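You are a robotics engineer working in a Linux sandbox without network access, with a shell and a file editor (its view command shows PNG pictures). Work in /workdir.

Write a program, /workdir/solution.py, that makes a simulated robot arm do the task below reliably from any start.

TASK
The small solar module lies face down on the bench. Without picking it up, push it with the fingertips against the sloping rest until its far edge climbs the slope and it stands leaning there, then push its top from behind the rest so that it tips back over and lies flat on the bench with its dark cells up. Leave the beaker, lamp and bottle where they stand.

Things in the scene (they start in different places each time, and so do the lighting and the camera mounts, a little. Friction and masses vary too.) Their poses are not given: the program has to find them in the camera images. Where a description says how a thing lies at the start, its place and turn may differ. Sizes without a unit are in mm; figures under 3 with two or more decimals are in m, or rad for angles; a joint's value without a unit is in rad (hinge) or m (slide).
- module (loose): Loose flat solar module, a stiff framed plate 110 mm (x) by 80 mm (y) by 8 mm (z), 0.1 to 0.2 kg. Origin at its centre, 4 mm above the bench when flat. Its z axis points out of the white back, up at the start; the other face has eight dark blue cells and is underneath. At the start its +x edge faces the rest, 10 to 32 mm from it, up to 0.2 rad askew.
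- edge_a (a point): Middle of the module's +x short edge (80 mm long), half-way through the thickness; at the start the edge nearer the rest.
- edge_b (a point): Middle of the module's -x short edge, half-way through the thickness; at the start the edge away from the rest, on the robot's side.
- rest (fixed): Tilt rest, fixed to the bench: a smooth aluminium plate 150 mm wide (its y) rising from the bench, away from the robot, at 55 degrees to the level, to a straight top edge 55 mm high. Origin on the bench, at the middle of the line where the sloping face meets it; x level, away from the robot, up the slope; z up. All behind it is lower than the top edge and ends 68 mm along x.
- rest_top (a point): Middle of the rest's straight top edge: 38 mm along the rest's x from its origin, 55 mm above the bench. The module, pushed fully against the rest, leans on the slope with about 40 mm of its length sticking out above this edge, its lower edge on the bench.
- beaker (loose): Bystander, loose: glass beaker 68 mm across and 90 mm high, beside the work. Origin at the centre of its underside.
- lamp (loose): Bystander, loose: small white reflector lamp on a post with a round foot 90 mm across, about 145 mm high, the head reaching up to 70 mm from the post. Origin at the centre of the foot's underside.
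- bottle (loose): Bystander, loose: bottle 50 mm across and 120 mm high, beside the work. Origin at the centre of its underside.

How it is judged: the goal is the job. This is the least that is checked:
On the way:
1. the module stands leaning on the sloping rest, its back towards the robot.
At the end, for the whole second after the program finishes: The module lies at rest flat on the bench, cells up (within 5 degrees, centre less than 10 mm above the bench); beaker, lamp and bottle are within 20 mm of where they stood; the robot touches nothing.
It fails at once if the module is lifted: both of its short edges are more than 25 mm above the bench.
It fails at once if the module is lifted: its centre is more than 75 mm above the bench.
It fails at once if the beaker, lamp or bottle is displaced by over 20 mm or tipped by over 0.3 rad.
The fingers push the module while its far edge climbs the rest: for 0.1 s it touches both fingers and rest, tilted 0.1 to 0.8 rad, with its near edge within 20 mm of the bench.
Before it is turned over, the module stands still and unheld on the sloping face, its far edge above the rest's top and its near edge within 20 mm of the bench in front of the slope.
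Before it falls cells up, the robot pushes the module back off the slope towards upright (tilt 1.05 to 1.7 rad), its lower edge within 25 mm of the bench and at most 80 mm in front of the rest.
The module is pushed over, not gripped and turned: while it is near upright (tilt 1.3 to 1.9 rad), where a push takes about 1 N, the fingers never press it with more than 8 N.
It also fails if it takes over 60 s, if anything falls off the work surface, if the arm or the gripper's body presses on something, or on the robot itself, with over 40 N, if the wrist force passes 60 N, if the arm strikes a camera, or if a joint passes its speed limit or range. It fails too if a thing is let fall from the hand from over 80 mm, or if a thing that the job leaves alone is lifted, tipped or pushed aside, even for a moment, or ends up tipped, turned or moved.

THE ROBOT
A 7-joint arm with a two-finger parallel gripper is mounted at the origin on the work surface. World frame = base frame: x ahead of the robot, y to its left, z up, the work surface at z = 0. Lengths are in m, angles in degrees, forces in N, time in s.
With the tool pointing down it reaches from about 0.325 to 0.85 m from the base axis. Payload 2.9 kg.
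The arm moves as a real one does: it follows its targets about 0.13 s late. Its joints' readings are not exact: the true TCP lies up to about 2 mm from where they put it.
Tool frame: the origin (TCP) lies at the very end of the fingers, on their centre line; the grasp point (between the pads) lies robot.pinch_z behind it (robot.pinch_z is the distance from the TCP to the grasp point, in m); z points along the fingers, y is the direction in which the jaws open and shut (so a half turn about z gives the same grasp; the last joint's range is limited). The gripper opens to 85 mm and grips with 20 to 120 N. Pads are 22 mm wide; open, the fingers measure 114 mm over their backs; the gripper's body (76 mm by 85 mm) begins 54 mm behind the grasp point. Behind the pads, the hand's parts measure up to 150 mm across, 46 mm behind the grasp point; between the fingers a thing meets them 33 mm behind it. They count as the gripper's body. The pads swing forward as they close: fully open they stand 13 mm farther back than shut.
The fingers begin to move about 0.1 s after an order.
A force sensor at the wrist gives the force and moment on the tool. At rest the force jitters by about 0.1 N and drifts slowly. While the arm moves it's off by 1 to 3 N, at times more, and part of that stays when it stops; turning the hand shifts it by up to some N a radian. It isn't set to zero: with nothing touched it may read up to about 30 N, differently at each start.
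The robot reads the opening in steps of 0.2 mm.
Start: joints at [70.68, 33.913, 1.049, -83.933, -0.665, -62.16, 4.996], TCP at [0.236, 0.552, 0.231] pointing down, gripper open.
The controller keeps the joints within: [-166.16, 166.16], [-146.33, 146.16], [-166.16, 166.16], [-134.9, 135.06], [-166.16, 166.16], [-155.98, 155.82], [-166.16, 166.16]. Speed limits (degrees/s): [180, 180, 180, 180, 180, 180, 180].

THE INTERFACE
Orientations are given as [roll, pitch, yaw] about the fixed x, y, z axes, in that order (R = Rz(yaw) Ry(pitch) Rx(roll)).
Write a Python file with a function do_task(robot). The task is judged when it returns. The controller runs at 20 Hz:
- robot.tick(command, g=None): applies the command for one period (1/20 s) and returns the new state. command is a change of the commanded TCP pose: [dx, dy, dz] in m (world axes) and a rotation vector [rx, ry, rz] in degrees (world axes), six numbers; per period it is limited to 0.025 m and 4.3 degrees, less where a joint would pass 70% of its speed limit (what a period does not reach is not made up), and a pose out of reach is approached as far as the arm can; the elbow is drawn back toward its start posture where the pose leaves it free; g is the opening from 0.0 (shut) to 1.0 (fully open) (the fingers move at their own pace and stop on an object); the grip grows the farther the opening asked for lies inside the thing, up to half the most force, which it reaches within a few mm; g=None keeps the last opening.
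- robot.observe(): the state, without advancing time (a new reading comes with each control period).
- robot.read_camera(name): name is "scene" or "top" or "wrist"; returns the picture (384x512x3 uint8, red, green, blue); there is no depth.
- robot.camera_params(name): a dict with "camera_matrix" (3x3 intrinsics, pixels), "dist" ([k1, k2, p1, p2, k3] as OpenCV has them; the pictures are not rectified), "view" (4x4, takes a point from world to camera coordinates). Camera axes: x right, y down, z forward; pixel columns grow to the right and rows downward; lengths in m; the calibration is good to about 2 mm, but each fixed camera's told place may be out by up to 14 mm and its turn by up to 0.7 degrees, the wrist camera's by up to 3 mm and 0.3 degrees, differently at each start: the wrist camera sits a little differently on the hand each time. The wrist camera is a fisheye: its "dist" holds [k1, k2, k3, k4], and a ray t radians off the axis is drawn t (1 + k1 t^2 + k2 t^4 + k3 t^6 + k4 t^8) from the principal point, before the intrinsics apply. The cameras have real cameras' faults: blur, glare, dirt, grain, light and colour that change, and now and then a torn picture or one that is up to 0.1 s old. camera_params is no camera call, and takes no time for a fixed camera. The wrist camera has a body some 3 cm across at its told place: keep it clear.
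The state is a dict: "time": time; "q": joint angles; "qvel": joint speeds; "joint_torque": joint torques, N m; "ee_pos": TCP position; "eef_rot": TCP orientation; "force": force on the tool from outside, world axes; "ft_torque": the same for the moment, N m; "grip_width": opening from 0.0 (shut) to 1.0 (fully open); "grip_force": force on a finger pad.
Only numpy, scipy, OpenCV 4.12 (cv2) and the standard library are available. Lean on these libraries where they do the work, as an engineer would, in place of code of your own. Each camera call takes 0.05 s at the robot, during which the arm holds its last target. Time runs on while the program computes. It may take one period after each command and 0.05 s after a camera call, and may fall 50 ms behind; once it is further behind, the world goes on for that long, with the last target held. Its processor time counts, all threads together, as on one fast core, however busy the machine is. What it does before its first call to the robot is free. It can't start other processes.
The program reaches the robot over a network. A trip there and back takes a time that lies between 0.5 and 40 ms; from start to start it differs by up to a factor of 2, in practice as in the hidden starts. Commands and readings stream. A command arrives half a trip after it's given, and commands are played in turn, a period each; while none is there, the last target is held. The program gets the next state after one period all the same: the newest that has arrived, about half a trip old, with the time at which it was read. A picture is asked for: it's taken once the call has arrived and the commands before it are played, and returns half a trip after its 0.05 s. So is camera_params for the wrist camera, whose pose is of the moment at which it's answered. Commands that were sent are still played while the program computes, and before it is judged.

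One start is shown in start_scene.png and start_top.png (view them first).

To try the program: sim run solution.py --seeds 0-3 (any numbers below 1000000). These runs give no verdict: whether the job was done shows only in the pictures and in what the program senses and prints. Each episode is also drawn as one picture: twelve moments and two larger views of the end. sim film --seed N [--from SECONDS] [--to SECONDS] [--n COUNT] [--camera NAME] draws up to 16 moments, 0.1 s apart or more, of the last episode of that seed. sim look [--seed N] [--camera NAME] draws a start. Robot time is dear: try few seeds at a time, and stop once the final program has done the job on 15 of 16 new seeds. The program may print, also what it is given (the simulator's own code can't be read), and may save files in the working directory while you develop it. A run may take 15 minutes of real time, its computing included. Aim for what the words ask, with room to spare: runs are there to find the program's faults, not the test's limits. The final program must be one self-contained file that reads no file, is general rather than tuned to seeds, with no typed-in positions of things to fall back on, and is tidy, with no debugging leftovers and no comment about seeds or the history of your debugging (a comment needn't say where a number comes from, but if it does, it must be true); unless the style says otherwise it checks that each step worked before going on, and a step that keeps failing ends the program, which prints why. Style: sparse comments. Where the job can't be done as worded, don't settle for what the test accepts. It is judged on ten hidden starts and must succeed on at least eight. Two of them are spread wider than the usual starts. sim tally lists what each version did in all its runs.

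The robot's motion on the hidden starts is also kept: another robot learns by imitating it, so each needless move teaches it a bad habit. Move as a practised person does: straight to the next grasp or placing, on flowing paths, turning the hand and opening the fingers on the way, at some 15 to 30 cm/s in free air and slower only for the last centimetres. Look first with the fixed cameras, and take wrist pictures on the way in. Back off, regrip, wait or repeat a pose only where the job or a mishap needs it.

View /workdir/start_scene.png

View /workdir/start_top.png

```bash
cd /workdir; ls -la; sim --help; sim run --help; sim look --help; sim film --help; nproc
```

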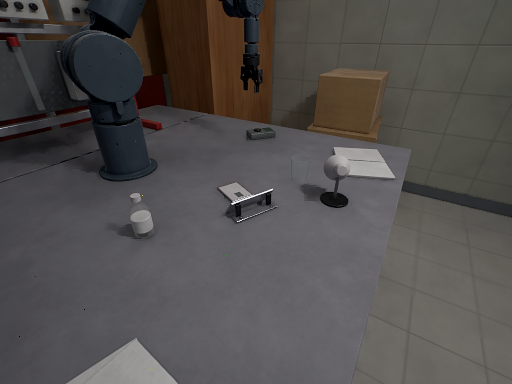

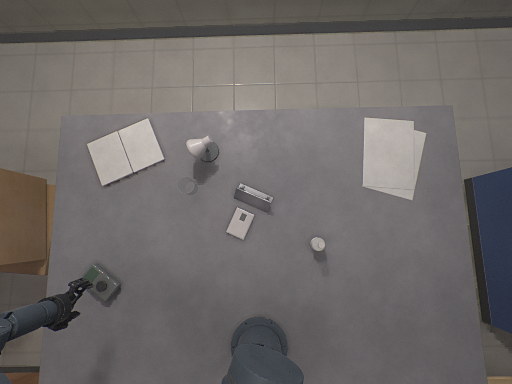

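```text
total 428
drwxr-xr-x  3 agent agent   4096 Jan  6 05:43 .
drwxr-xr-x 23 root  root    4096 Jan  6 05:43 ..
drwxr-xr-x  2 agent agent   4096 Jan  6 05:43 pics
-rw-r--r--  1 agent agent 179141 Jan  1  1970 start_scene.png
-rw-r--r--  1 agent agent 244231 Jan  1  1970 start_top.png
usage: sim [-h] {run,look,film,tally} ...

positional arguments:
  {run,look,film,tally}

options:
  -h, --help            show this help message and exit
usage: sim run [-h] [--seeds SEEDS] [--film] program

positional arguments:
  program

options:
  -h, --help     show this help message and exit
  --seeds SEEDS
  --film
usage: sim look [-h] [--seed SEED] [--camera CAMERA]

options:
  -h, --help       show this help message and exit
  --seed SEED
  --camera CAMERA
usage: sim film [-h] [--seed SEED] [--from START] [--to STOP] [--n N]
                [--camera CAMERA]

options:
  -h, --help       show this help message and exit
  --seed SEED
  --from START
  --to STOP
  --n N
  --camera CAMERA
4
```

```bash
cd /workdir; for s in 0 1 2 3 4 5; do sim look --seed $s --camera top; done; sim look --seed 0 --camera wrist; sim look --seed 0 --camera scene; ls pics; python3 -c "import cv2,scipy,numpy;print(cv2.__version__,scipy.__version__,numpy.__version__)"; python3 -c "import matplotlib"; sim tally
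```

```text
picture: /workdir/pics/look_1.png
picture: /workdir/pics/look_2.png
picture: /workdir/pics/look_3.png
picture: /workdir/pics/look_4.png
picture: /workdir/pics/look_5.png
picture: /workdir/pics/look_6.png
picture: /workdir/pics/look_7.png
picture: /workdir/pics/look_8.png
look_1.png
look_2.png
look_3.png
look_4.png
look_5.png
look_6.png
look_7.png
look_8.png
4.12.0 1.16.1 2.3.5
no runs yet
Traceback (most recent call last):
  File "<string>", line 1, in <module>
    import matplotlib
ModuleNotFoundError: No module named 'matplotlib'
```

```bash
cd /workdir; python3 -c "
import cv2,numpy as np
I=[cv2.imread(f'pics/look_{i}.png') for i in range(1,9)]
print([i.shape for i in I])
cv2.imwrite('m.png',np.vstack([np.hstack(I[0:3]),np.hstack(I[3:6]),np.hstack([I[6],I[7],I[7]*0])]))
"
```

View /workdir/m.png

```text
[(384, 512, 3), (384, 512, 3), (384, 512, 3), (384, 512, 3), (384, 512, 3), (384, 512, 3), (384, 512, 3), (384, 512, 3)]
```

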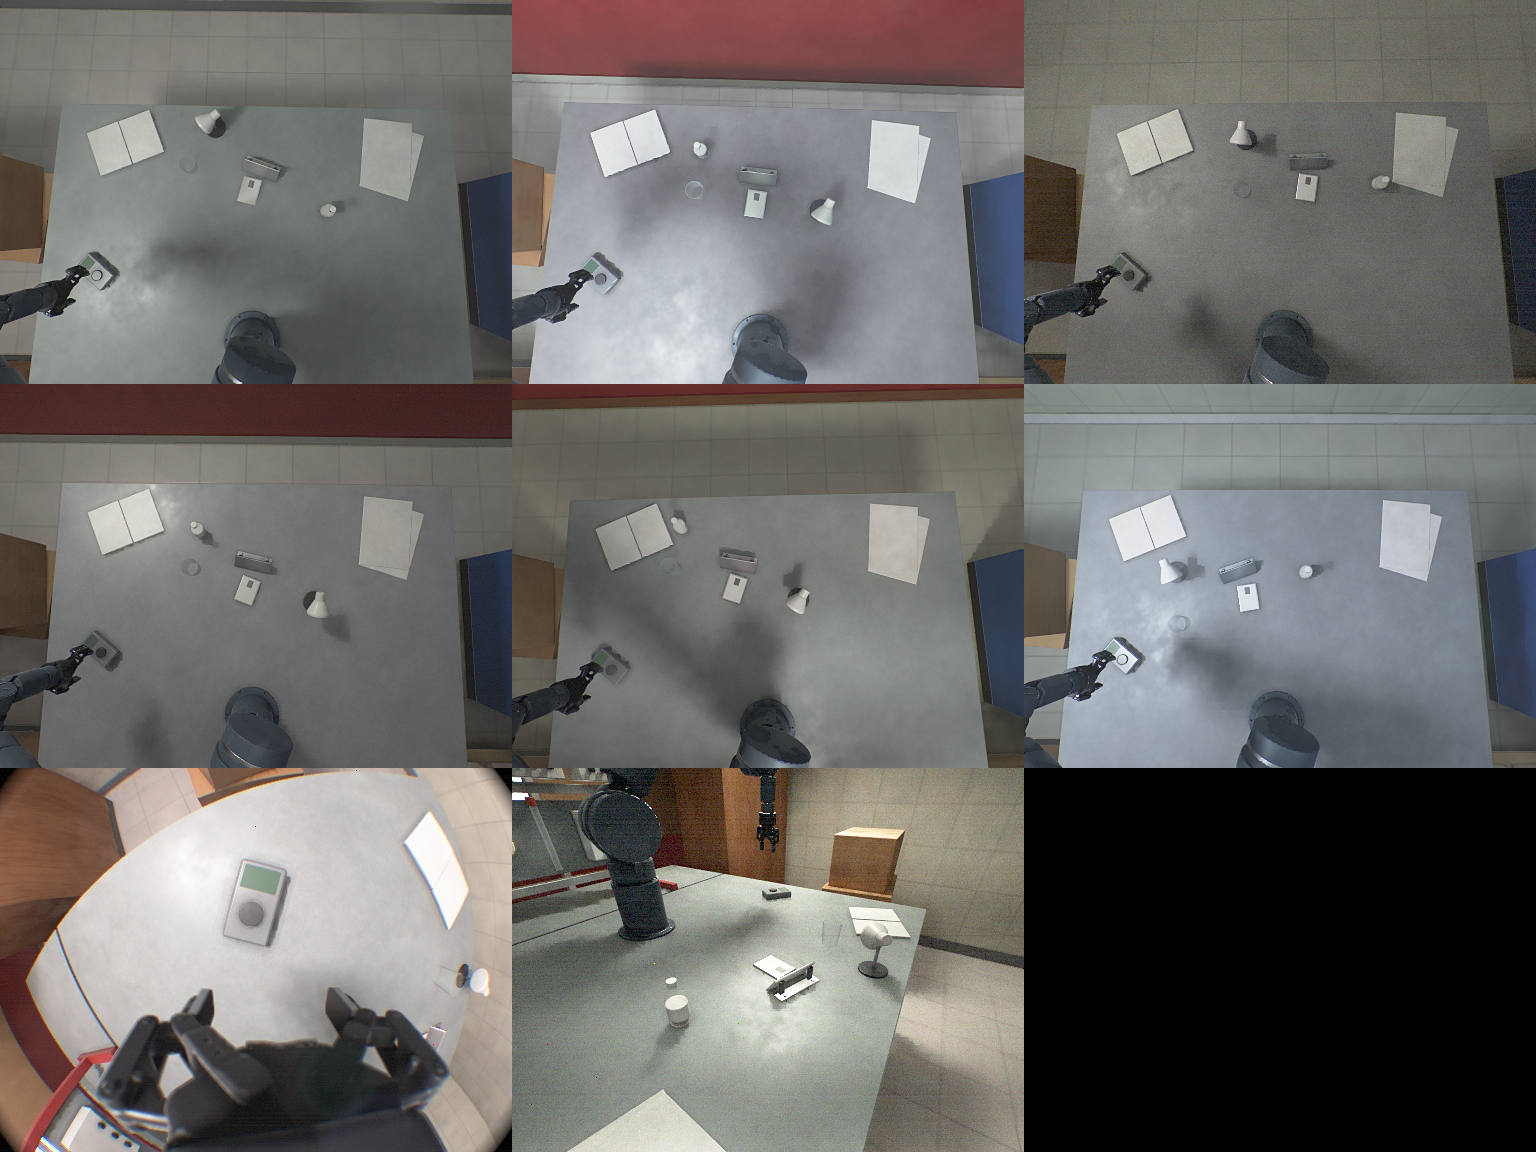

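```bash
cd /workdir; mkdir -p data; cat > probe0.py <<'E'
import numpy as np, pickle, time, os
def do_task(robot):
    d={'obs':robot.observe()}
    for n in ('top','scene','wrist'):
        d[n]=[robot.read_camera(n) for _ in range(2 if n=='top' else 1)]
        d[n+'_p']=robot.camera_params(n)
    k=len([f for f in os.listdir('/workdir/data') if f.startswith('p0')])
    pickle.dump(d,open(f'/workdir/data/p0_{time.time_ns()}.pkl','wb'))
    np.set_printoptions(precision=4,suppress=True)
    print(robot.pinch_z,[a for a in dir(robot) if a[0]!='_']); print(d['obs'])
    for n in ('top','scene','wrist'): print(n,d[n+'_p'],np.linalg.inv(d[n+'_p']['view']))
E
time sim run probe0.py --seeds 0; ls data
```

```text
seed 0: ran (1.54 s)
  peaks (forces smoothed over 0.04 s; joint_speed as a share of its limit): {'wrist_N': 0.63, 'joint_speed': 0.0}
  printed:
    0.0187 ['PlanningError', 'camera_params', 'observe', 'pinch_z', 'read_camera', 'tick']
    {'time': 0.0, 'q': array([ 70.6773,  34.5021,   1.1495, -84.3099,  -0.5998, -62.1614,
             4.9976]), 'qvel': array([-0.6976, -0.2338, -0.5882,  0.1466, -0.1277,  0.2473,  0.067 ]), 'joint_torque': array([ -0.2775, -82.227 ,  -7.0955,  22.4718,  -1.761 ,  -0.0442,
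             0.0037]), 'ee_pos': array([0.2329, 0.5476, 0.2228]), 'eef_rot': array([-179.9591,    0.9732,   66.9168]), 'force': array([  6.4187,  12.5414, -21.0198]), 'ft_torque': array([ 0.3049, -0.3826, -0.1373]), 'grip_force': 0.0, 'grip_width': 0.9998360655737705}
    top {'camera_matrix': array([[293.08 ,   0.   , 257.484],
           [  0.   , 293.168, 186.324],
           [  0.   ,   0.   ,   1.   ]]), 'dist': array([-0.0326,  0.0369, -0.0002, -0.0002, -0.0128]), 'view': array([[ 0.0053, -1.    , -0.0005, -0.0171],
           [-0.9899, -0.0052, -0.1417,  0.5978],
           [ 0.1417,  0.0013, -0.9899,  1.1366],
           [ 0.    ,  0.    ,  0.    ,  1.    ]])} [[ 0.0053 -0.9899  0.1417  0.4308]
     [-1.     -0.0052  0.0013 -0.0154]
     [-0.0005 -0.1417 -0.9899  1.2099]
     [ 0.      0.      0.      1.    ]]
    scene {'camera_matrix': array([[263.04,   0.  , 255.5 ],
           [  0.  , 263.04, 191.5 ],
           [  0.  ,   0.  ,   1.  ]]), 'dist': array([-0.0076,  0.0103,  0.    ,  0.    ,  0.    ]), 'view': array([[ 0.8569,  0.5154,  0.0037, -0.4891],
           [ 0.2732, -0.448 , -0.8513, -0.1125],
           [-0.4371,  0.7305, -0.5247,  1.0817],
           [ 0.    ,  0.    ,  0.    ,  1.    ]])} [[ 0.8569  0.2732 -0.4371  0.9226]
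     [ 0.5154 -0.448   0.7305 -0.5885]
     [ 0.0037 -0.8513 -0.5247  0.4736]
     [ 0.      0.      0.      1.    ]]
    wrist {'camera_matrix': array([[198.0064,   0.    , 255.2248],
           [  0.    , 198.0544, 189.7336],
           [  0.    ,   0.    ,   1.    ]]), 'dist': array([-0.0224,  0.0009, -0.0002, -0.0004]), 'view': array([[ 0.9202, -0.3915,  0.0004,  0.011 ],
           [-0.3767, -0.8852,  0.273 ,  0.5377],
           [-0.1065, -0.2514, -0.962 ,  0.5318],
           [ 0.    ,  0.    ,  0.    ,  1.    ]])} [[ 0.9202 -0.3767 -0.1065  0.2491]
     [-0.3915 -0.8852 -0.2514  0.6139]
     [ 0.0004  0.273  -0.962   0.3648]
     [ 0.      0.      0.      1.    ]]
1 run
p0_1799214325530189195.pkl

real	0m2.846s
user	0m0.025s
sys	0m0.010s
```

```bash
cd /workdir; sed -i '/print(/d' probe0.py; sim run probe0.py --seeds 1-15 | tail -1; cat > common.py <<'E'
import numpy as np, cv2, pickle, glob
def load(p): return [pickle.load(open(f,'rb')) for f in sorted(glob.glob(f'/workdir/data/{p}_*.pkl'))]
def grid(ims,n):
    ims=list(ims)
    while len(ims)%n: ims.append(ims[0]*0)
    return np.vstack([np.hstack(ims[i:i+n]) for i in range(0,len(ims),n)])
E
python3 -c "
from common import *
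o=[]
for d in load('p0'):
    p=d['top_p'];X,Y=np.meshgrid(np.arange(.85,.3,-.0016),np.arange(.3,-.3,-.0016),indexing='ij')
    P=np.stack([X,Y,X*0+.008],-1).reshape(-1,3);V=p['view']
    uv=cv2.projectPoints(P,cv2.Rodrigues(V[:3,:3])[0],V[:3,3],p['camera_matrix'],p['dist'])[0].reshape(*X.shape,2).astype('f4')
    o.append(cv2.remap(d['top'][0],uv,None,cv2.INTER_CUBIC)[...,::-1])
cv2.imwrite('m.png',grid(o,4))
"
```

View /workdir/m.png

```text
15 run
```

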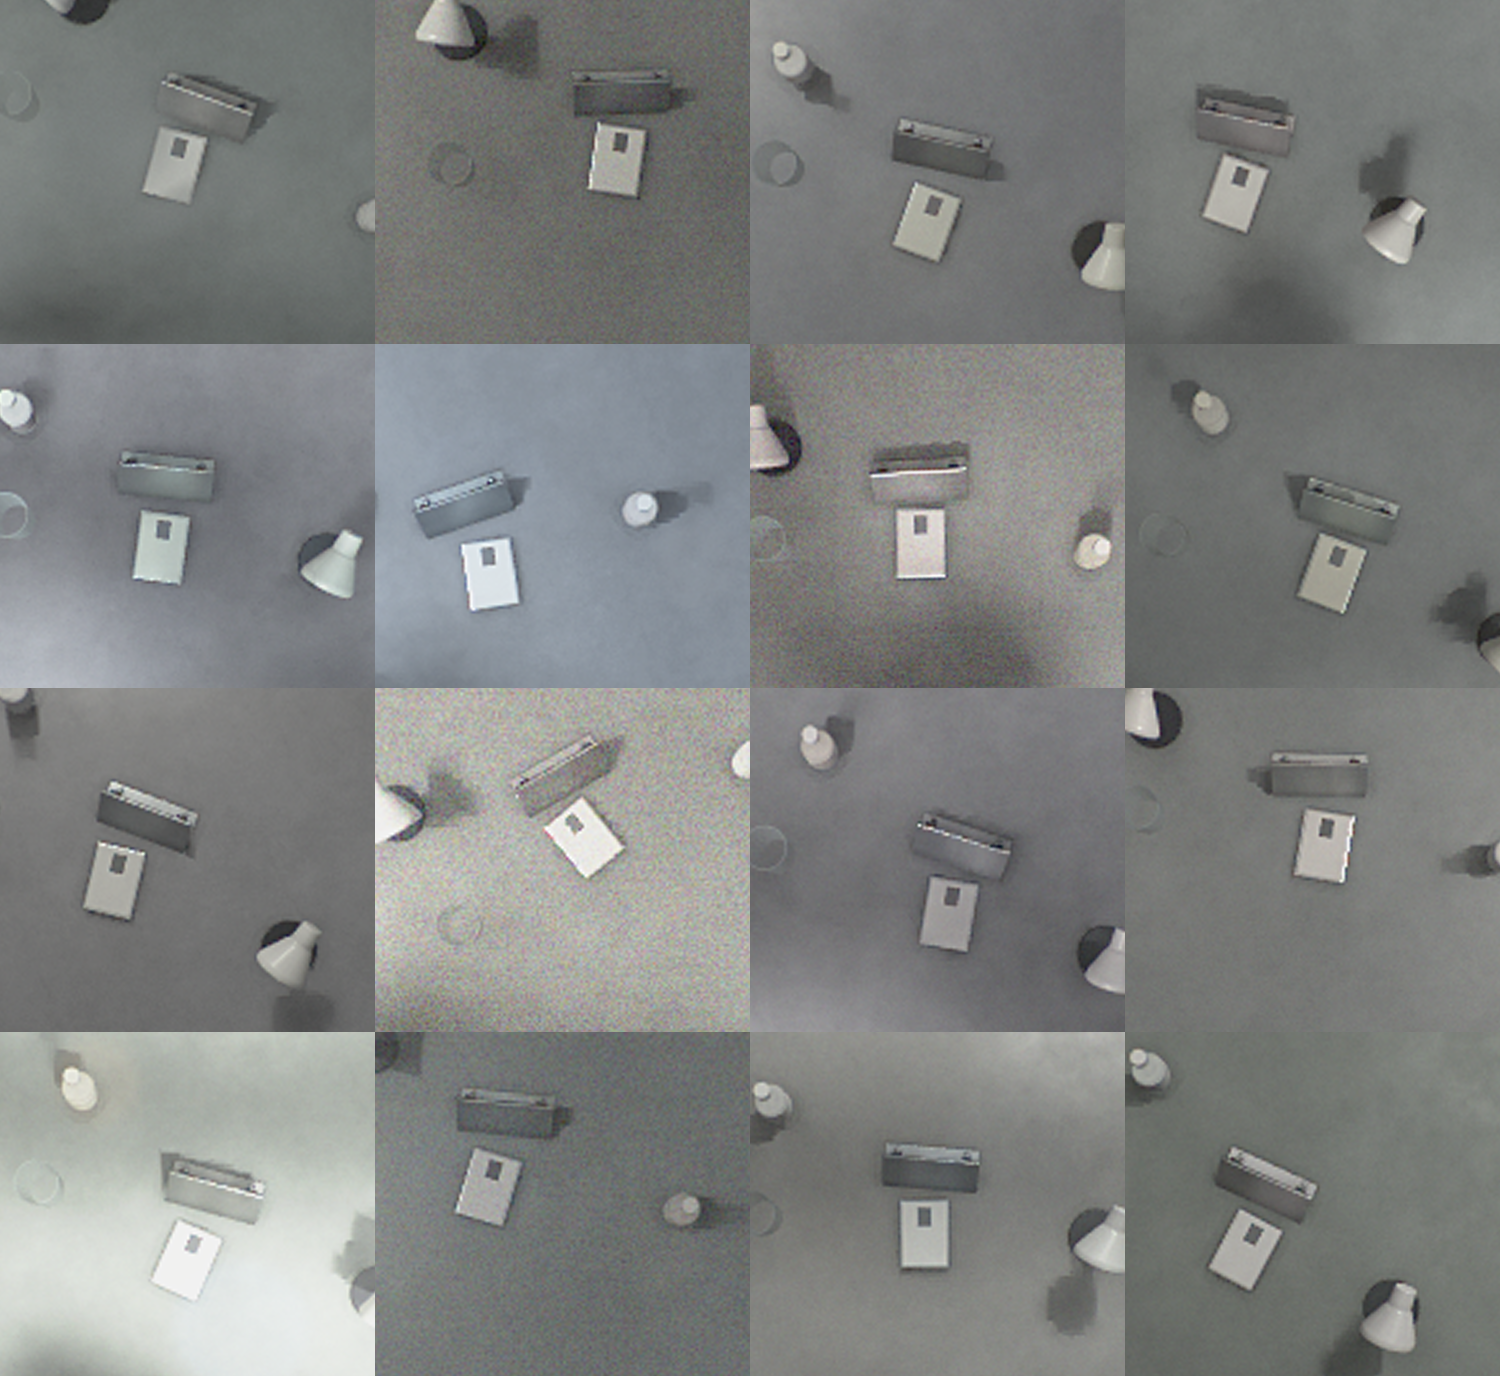

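```bash
cd /workdir; cat > probe1.py <<'E'
import numpy as np, pickle, time, os, cv2
from scipy.spatial.transform import Rotation as Rot
def project(P,p,fish=False):
    V=p['view'];C=P@V[:3,:3].T+V[:3,3]
    x,y=C[...,0]/C[...,2],C[...,1]/C[...,2];r2=x*x+y*y;d=p['dist'];K=p['camera_matrix']
    if fish:
        r=np.sqrt(r2)+1e-12;t=np.arctan(r);s=t*np.polyval([d[3],d[2],d[1],d[0],1],t*t)/r
        u,v=x*s,y*s
    else:
        s=1+r2*(d[0]+r2*(d[1]+r2*d[4]));u=x*s+2*d[2]*x*y+d[3]*(r2+2*x*x);v=y*s+d[2]*(r2+2*y*y)+2*d[3]*x*y
    return np.stack([K[0,0]*u+K[0,2],K[1,1]*v+K[1,2]],-1).astype('f4')
def find(img,p):
    s=.003;xs=np.arange(.25,.9,s);ys=np.arange(-.45,.45,s)
    X,Y=np.meshgrid(xs,ys,indexing='ij')
    G=cv2.remap(img.mean(2).astype('f4'),project(np.stack([X,Y,X*0+.008],-1),p),None,cv2.INTER_LINEAR)
    n=28;a,b=np.meshgrid(*[np.arange(-n,n+1)*s]*2,indexing='ij');res=[]
    box=lambda u,v,l,w:np.clip((l-abs(u))/s+.5,0,1)*np.clip((w-abs(v))/s+.5,0,1)
    for yaw in np.radians(np.arange(-60,61,3)):
        u,v=a*np.cos(yaw)+b*np.sin(yaw),b*np.cos(yaw)-a*np.sin(yaw)
        T=box(u,v,.054,.039)-box(u-.025,v,.015,.011)
        M=cv2.matchTemplate(G,T.astype('f4'),cv2.TM_CCOEFF_NORMED)
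        _,m,_,(j,i)=cv2.minMaxLoc(M);res.append((m,xs[i+n],ys[j+n],yaw))
    return max(res)
def do_task(robot):
    d={'top':robot.read_camera('top'),'top_p':robot.camera_params('top'),'log':[],'w':[]}
    sc,x,y,yaw=d['mod']=find(d['top'],d['top_p']);print(d['mod'])
    s=robot.observe();P=s['ee_pos'].copy();R=Rot.from_euler('xyz',s['eef_rot'],degrees=True)
    def step(p,r,g=None):
        nonlocal P,R,s
        s=robot.tick(np.r_[p-P,(r*R.inv()).as_rotvec(degrees=True)],g);P,R=p,r;d['log'].append((p,s))
    def go(p,r,T,g=None):
        p0,r0=P,R;rv=(r*R.inv()).as_rotvec();n=int(T*20)
        for k in range(1,n+1):
            u=k/n;u=u*u*(3-2*u);step(p0+(p-p0)*u,Rot.from_rotvec(rv*u)*r0,g)
    def shot():
        d['w'].append((robot.read_camera('wrist'),robot.camera_params('wrist'),robot.observe()))
    r=Rot.from_euler('xyz',[np.pi,0,yaw]);e=np.array([np.cos(yaw),np.sin(yaw),0]);c=np.array([x,y,0])
    for h,T in((.19,2.6),(.10,.7),(.05,.5)):
        go(c-.09*e+[0,0,h],r,T,.45)
        for _ in range(5):step(P,R)
        shot()
    if d['mod'][2]<9 and os.path.exists('/workdir/touch'):
        go(c-.11*e+[0,0,.012],r,.6)
        for _ in range(6):step(P,R)
        f0=s['force'][2]
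        for k in range(60):
            step(P-[0,0,.0006],R);print(round(s['time'],2),np.round(P*1e3,1),np.round(s['ee_pos']*1e3,1),np.round(s['force'],1))
            if s['force'][2]-f0>5:break
        for k in range(8):
            step(P,R);print(round(s['time'],2),np.round(P*1e3,1),np.round(s['ee_pos']*1e3,1),np.round(s['force'],1))
    pickle.dump(d,open(f'/workdir/data/p1_{time.time_ns()}.pkl','wb'))
E
python3 -c "
from common import *
from probe1 import *
for d in load('p0'):
    t=time.time();print(np.round(find(d['top'][0],d['top_p']),3),time.time()-t)
"; touch touch; sim run probe1.py --seeds 0-1
```

```text
[ 0.923  0.586  0.021 -0.262] 0.0686349868774414
[ 0.915  0.595 -0.087 -0.157] 0.06630611419677734
[ 0.907  0.496  0.018 -0.367] 0.06626391410827637
[ 0.908  0.541  0.123 -0.314] 0.06721973419189453
[ 0.92   0.526  0.042 -0.105] 0.06674432754516602
[0.926 0.484 0.117 0.157] 0.05646347999572754
[0.916 0.532 0.027 0.   ] 0.051387786865234375
[ 0.928  0.484 -0.03  -0.367] 0.06327056884765625
[ 0.918  0.544  0.117 -0.209] 0.06650185585021973
[ 0.891  0.61  -0.033  0.681] 0.06987476348876953
[ 0.909  0.49  -0.018 -0.157] 0.07076787948608398
[ 0.906  0.598 -0.018 -0.157] 0.07078981399536133
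[ 0.61   0.484  0.003 -0.419] 0.0707695484161377
[ 0.914  0.604  0.12  -0.314] 0.0751187801361084
[0.88  0.529 0.021 0.   ] 0.07144045829772949
[ 0.955  0.502  0.108 -0.471] 0.07010388374328613
seed 0: ran (9.42 s, 0.05 s of it while the program computed)
  peaks (forces smoothed over 0.04 s; joint_speed as a share of its limit): {'wrist_N': 32.99, 'joint_speed': 0.19}
  printed:
    (0.9225354790687561, np.float64(0.5860000000000003), np.float64(0.021000000000000407), np.float64(-0.2617993877991494))
    5.81 [479.7  49.5  11.4] [482.2  52.6  19.3] [ 11.3   7.  -20.4]
    5.86 [479.7  49.5  10.8] [482.2  53.   19.2] [ 11.3   6.9 -20.3]
    5.91 [479.7  49.5  10.2] [482.1  53.3  18.9] [ 11.2   6.8 -20.6]
    5.96 [479.7  49.5   9.6] [482.2  53.7  18.8] [ 11.2   6.8 -20.6]
    6.01 [479.7  49.5   9. ] [482.5  54.2  18.6] [ 11.2   7.  -20.3]
    6.06 [479.7  49.5   8.4] [482.7  54.6  18.4] [ 11.3   6.9 -20.5]
    6.11 [479.7  49.5   7.8] [482.9  55.1  18.2] [ 11.1   7.  -20.4]
    6.16 [479.7  49.5   7.2] [483.3  55.2  18.1] [ 11.1   6.9 -20.3]
    6.21 [479.7  49.5   6.6] [483.5  55.3  17.7] [ 11.3   6.7 -20.2]
    6.26 [479.7  49.5   6. ] [483.2  55.4  16.8] [ 11.    6.6 -20.4]
    6.31 [479.7  49.5   5.4] [482.9  55.5  15.8] [ 10.9   6.7 -20.7]
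    6.36 [479.7  49.5   4.8] [482.6  55.7  14.8] [ 11.2   7.2 -20.5]
    6.41 [479.7  49.5   4.2] [482.5  55.2  14. ] [ 11.2   7.  -20.5]
    6.46 [479.7  49.5   3.6] [482.4  54.6  13.2] [ 11.1   6.6 -20.6]
    6.51 [479.7  49.5   3. ] [482.4  54.2  12.6] [ 10.8   6.7 -20.4]
    6.56 [479.7  49.5   2.4] [482.5  53.9  12. ] [ 10.9   6.5 -20.5]
    6.61 [479.7  49.5   1.8] [482.5  53.7  11.4] [ 11.2   6.9 -20.6]
    6.66 [479.7  49.5   1.2] [482.6  53.6  10.8] [ 11.3   7.  -20.3]
    6.71 [479.7  49.5   0.6] [482.6  53.5  10.2] [ 11.2   7.  -20.4]
    6.76 [479.7  49.5  -0. ] [482.6  53.4   9.6] [ 11.1   6.9 -20.2]
    6.81 [479.7  49.5  -0.6] [482.6  53.4   9. ] [ 11.2   6.6 -20.4]
    6.86 [479.7  49.5  -1.2] [482.6  53.3   8.4] [ 11.    6.8 -20.3]
    6.91 [479.7  49.5  -1.8] [482.6  53.3   7.8] [ 10.9   7.1 -20.4]
    6.96 [479.7  49.5  -2.4] [482.6  53.3   7.2] [ 11.    6.9 -20.4]
    7.01 [479.7  49.5  -3. ] [482.6  53.3   6.6] [ 11.1   6.7 -20.3]
    7.06 [479.7  49.5  -3.6] [482.6  53.3   6. ] [ 11.1   6.8 -20.4]
    7.11 [479.7  49.5  -4.2] [482.6  53.3   5.4] [ 11.    7.1 -20.3]
    7.16 [479.7  49.5  -4.8] [482.6  53.3   4.8] [ 11.2   7.1 -20.1]
    7.21 [479.7  49.5  -5.4] [482.6  53.3   4.2] [ 11.    6.9 -20.3]
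    7.26 [479.7  49.5  -6. ] [482.6  53.3   3.6] [ 11.1   6.9 -20.5]
    7.31 [479.7  49.5  -6.6] [482.6  53.3   3. ] [ 11.4   6.8 -20.5]
    7.36 [479.7  49.5  -7.2] [482.6  53.3   2.4] [ 11.3   6.7 -20.5]
    7.41 [479.7  49.5  -7.8] [482.6  53.3   1.8] [ 11.    6.8 -20.3]
    7.46 [479.7  49.5  -8.4] [482.6  53.3   1.2] [ 11.1   6.9 -20.3]
    7.51 [479.7  49.5  -9. ] [482.6  53.3   0.6] [ 11.2   7.  -20.5]
    7.56 [479.7  49.5  -9.6] [482.6  53.3  -0. ] [ 11.4   6.8 -20.5]
    7.61 [479.7  49.5 -10.2] [482.6  53.3  -0.6] [ 11.3   6.9 -20.5]
    7.66 [479.7  49.5 -10.8] [482.6  53.3  -1.2] [ 11.3   7.  -20.5]
    7.71 [479.7  49.5 -11.4] [482.6  53.3  -1.8] [ 11.    7.4 -15.4]
    7.76 [479.7  49.5 -11.4] [482.6  53.3  -1.9] [ 8.9  9.  -6.9]
    7.81 [479.7  49.5 -11.4] [482.6  53.3  -1.9] [ 6.7 10.1  6.3]
    7.86 [479.7  49.5 -11.4] [482.6  53.3  -2. ] [ 6.4 10.2  6.3]
    7.91 [479.7  49.5 -11.4] [482.6  53.3  -1.9] [ 6.  10.2  6.9]
    7.96 [479.7  49.5 -11.4] [482.6  53.2  -2. ] [ 5.6 10.3  8.2]
    8.01 [479.7  49.5 -11.4] [482.6  53.3  -2. ] [ 5.4 10.3  8.7]
    8.06 [479.7  49.5 -11.4] [482.6  53.3  -2. ] [ 5.3 10.4  9.2]
    8.11 [479.7  49.5 -11.4] [482.6  53.3  -2. ] [ 5.1 10.4  9.8]
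seed 1: ran (9.46 s, 0.05 s of it while the program computed)
  peaks (forces smoothed over 0.04 s; joint_speed as a share of its limit): {'wrist_N': 38.77, 'joint_speed': 0.17}
  printed:
    (0.9196478128433228, np.float64(0.5260000000000002), np.float64(0.042000000000000426), np.float64(-0.10471975511965978))
    5.84 [416.6  53.5  11.4] [419.4  57.2  19.5] [ -2.5 -11.8  -4.9]
    5.89 [416.6  53.5  10.8] [419.5  57.4  19.5] [ -2.9 -11.6  -5.1]
    5.94 [416.6  53.5  10.2] [419.7  57.5  19.3] [ -2.9 -11.6  -5. ]
    5.99 [416.6  53.5   9.6] [419.7  57.6  19.2] [ -3.  -11.7  -5. ]
    6.04 [416.6  53.5   9. ] [419.4  57.5  19. ] [ -2.9 -11.9  -5.1]
    6.09 [416.6  53.5   8.4] [419.6  57.6  18.8] [ -2.7 -11.6  -5.1]
    6.14 [416.6  53.5   7.8] [420.1  57.8  18.7] [ -2.8 -11.6  -4.8]
    6.19 [416.6  53.5   7.2] [420.4  57.9  18.2] [ -2.5 -11.5  -5. ]
    6.24 [416.6  53.5   6.6] [420.1  57.8  17.3] [ -2.8 -11.6  -5. ]
    6.29 [416.6  53.5   6. ] [419.9  57.7  16.4] [ -2.7 -11.6  -5.1]
    6.34 [416.6  53.5   5.4] [419.6  57.7  15.5] [ -3.  -11.5  -5.3]
    6.39 [416.6  53.5   4.8] [419.4  57.6  14.6] [ -2.9 -11.6  -5.1]
    6.44 [416.6  53.5   4.2] [419.3  57.5  13.9] [ -2.6 -11.5  -5.1]
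    6.49 [416.6  53.5   3.6] [419.3  57.5  13.3] [ -2.7 -11.8  -5.3]
    6.54 [416.6  53.5   3. ] [419.3  57.5  12.6] [ -2.7 -11.6  -5. ]
    6.59 [416.6  53.5   2.4] [419.3  57.5  12. ] [ -2.6 -11.6  -5.1]
    6.64 [416.6  53.5   1.8] [419.3  57.5  11.5] [ -2.7 -11.7  -5. ]
    6.69 [416.6  53.5   1.2] [419.3  57.6  10.9] [ -2.7 -11.7  -4.6]
    6.74 [416.6  53.5   0.6] [419.4  57.5  10.3] [ -2.6 -11.8  -4.8]
    6.79 [416.6  53.5  -0. ] [419.4  57.5   9.7] [ -2.5 -11.7  -5.1]
    6.84 [416.6  53.5  -0.6] [419.3  57.5   9.1] [ -2.8 -11.5  -5.2]
    6.89 [416.6  53.5  -1.2] [419.3  57.5   8.5] [ -2.7 -11.8  -5. ]
    6.94 [416.6  53.5  -1.8] [419.3  57.5   7.9] [ -2.5 -11.4  -5.1]
    6.99 [416.6  53.5  -2.4] [419.3  57.5   7.3] [ -2.5 -11.6  -5.1]
    7.04 [416.6  53.5  -3. ] [419.4  57.5   6.7] [ -2.5 -11.6  -5. ]
    7.09 [416.6  53.5  -3.6] [419.4  57.5   6.1] [ -2.6 -11.7  -5. ]
    7.14 [416.6  53.5  -4.2] [419.4  57.5   5.5] [ -2.6 -11.6  -4.9]
    7.19 [416.6  53.5  -4.8] [419.3  57.5   4.9] [ -3.  -11.5  -5. ]
    7.24 [416.6  53.5  -5.4] [419.4  57.3   4.3] [ -2.6 -11.8  -5.3]
    7.29 [416.6  53.5  -6. ] [419.5  57.3   3.7] [ -2.6 -12.   -5. ]
    7.34 [416.6  53.5  -6.6] [419.5  57.3   3.1] [ -2.9 -11.6  -5. ]
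    7.39 [416.6  53.5  -7.2] [419.5  57.3   2.5] [ -2.8 -11.9  -5. ]
    7.44 [416.6  53.5  -7.8] [419.5  57.3   1.9] [ -2.9 -11.7  -4.8]
    7.49 [416.6  53.5  -8.4] [419.5  57.3   1.3] [ -2.7 -11.7  -5. ]
    7.54 [416.6  53.5  -9. ] [419.5  57.3   0.7] [ -2.9 -11.7  -5. ]
    7.59 [416.6  53.5  -9.6] [4.195e+02 5.720e+01 1.000e-01] [ -2.8 -11.7  -5.1]
    7.64 [416.6  53.5 -10.2] [419.5  57.2  -0.5] [ -2.8 -11.8  -5. ]
    7.69 [416.6  53.5 -10.8] [419.5  57.2  -1.1] [ -2.7 -11.9  -5.1]
    7.74 [416.6  53.5 -11.4] [419.5  57.2  -1.7] [ -2.7 -11.4   0. ]
    7.79 [416.6  53.5 -11.4] [419.5  57.2  -1.8] [-5.1 -9.3 12.3]
    7.84 [416.6  53.5 -11.4] [419.6  57.2  -1.9] [-7.4 -7.5 29.6]
    7.89 [416.6  53.5 -11.4] [419.5  57.1  -1.9] [-7.5 -7.3 30.6]
    7.94 [416.6  53.5 -11.4] [419.6  57.1  -1.9] [-7.7 -7.4 30.7]
    7.99 [416.6  53.5 -11.4] [419.6  57.2  -1.9] [-8.  -7.3 32.1]
    8.04 [416.6  53.5 -11.4] [419.6  57.2  -1.9] [-8.2 -7.7 32. ]
    8.09 [416.6  53.5 -11.4] [419.6  57.1  -1.9] [-8.2 -7.6 32.2]
    8.14 [416.6  53.5 -11.4] [419.6  57.2  -1.9] [-8.3 -7.5 32.4]
seed 0 drawn, picture: /workdir/pics/film_18_0.png
seed 1 drawn, picture: /workdir/pics/film_18_1.png
2 run
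```

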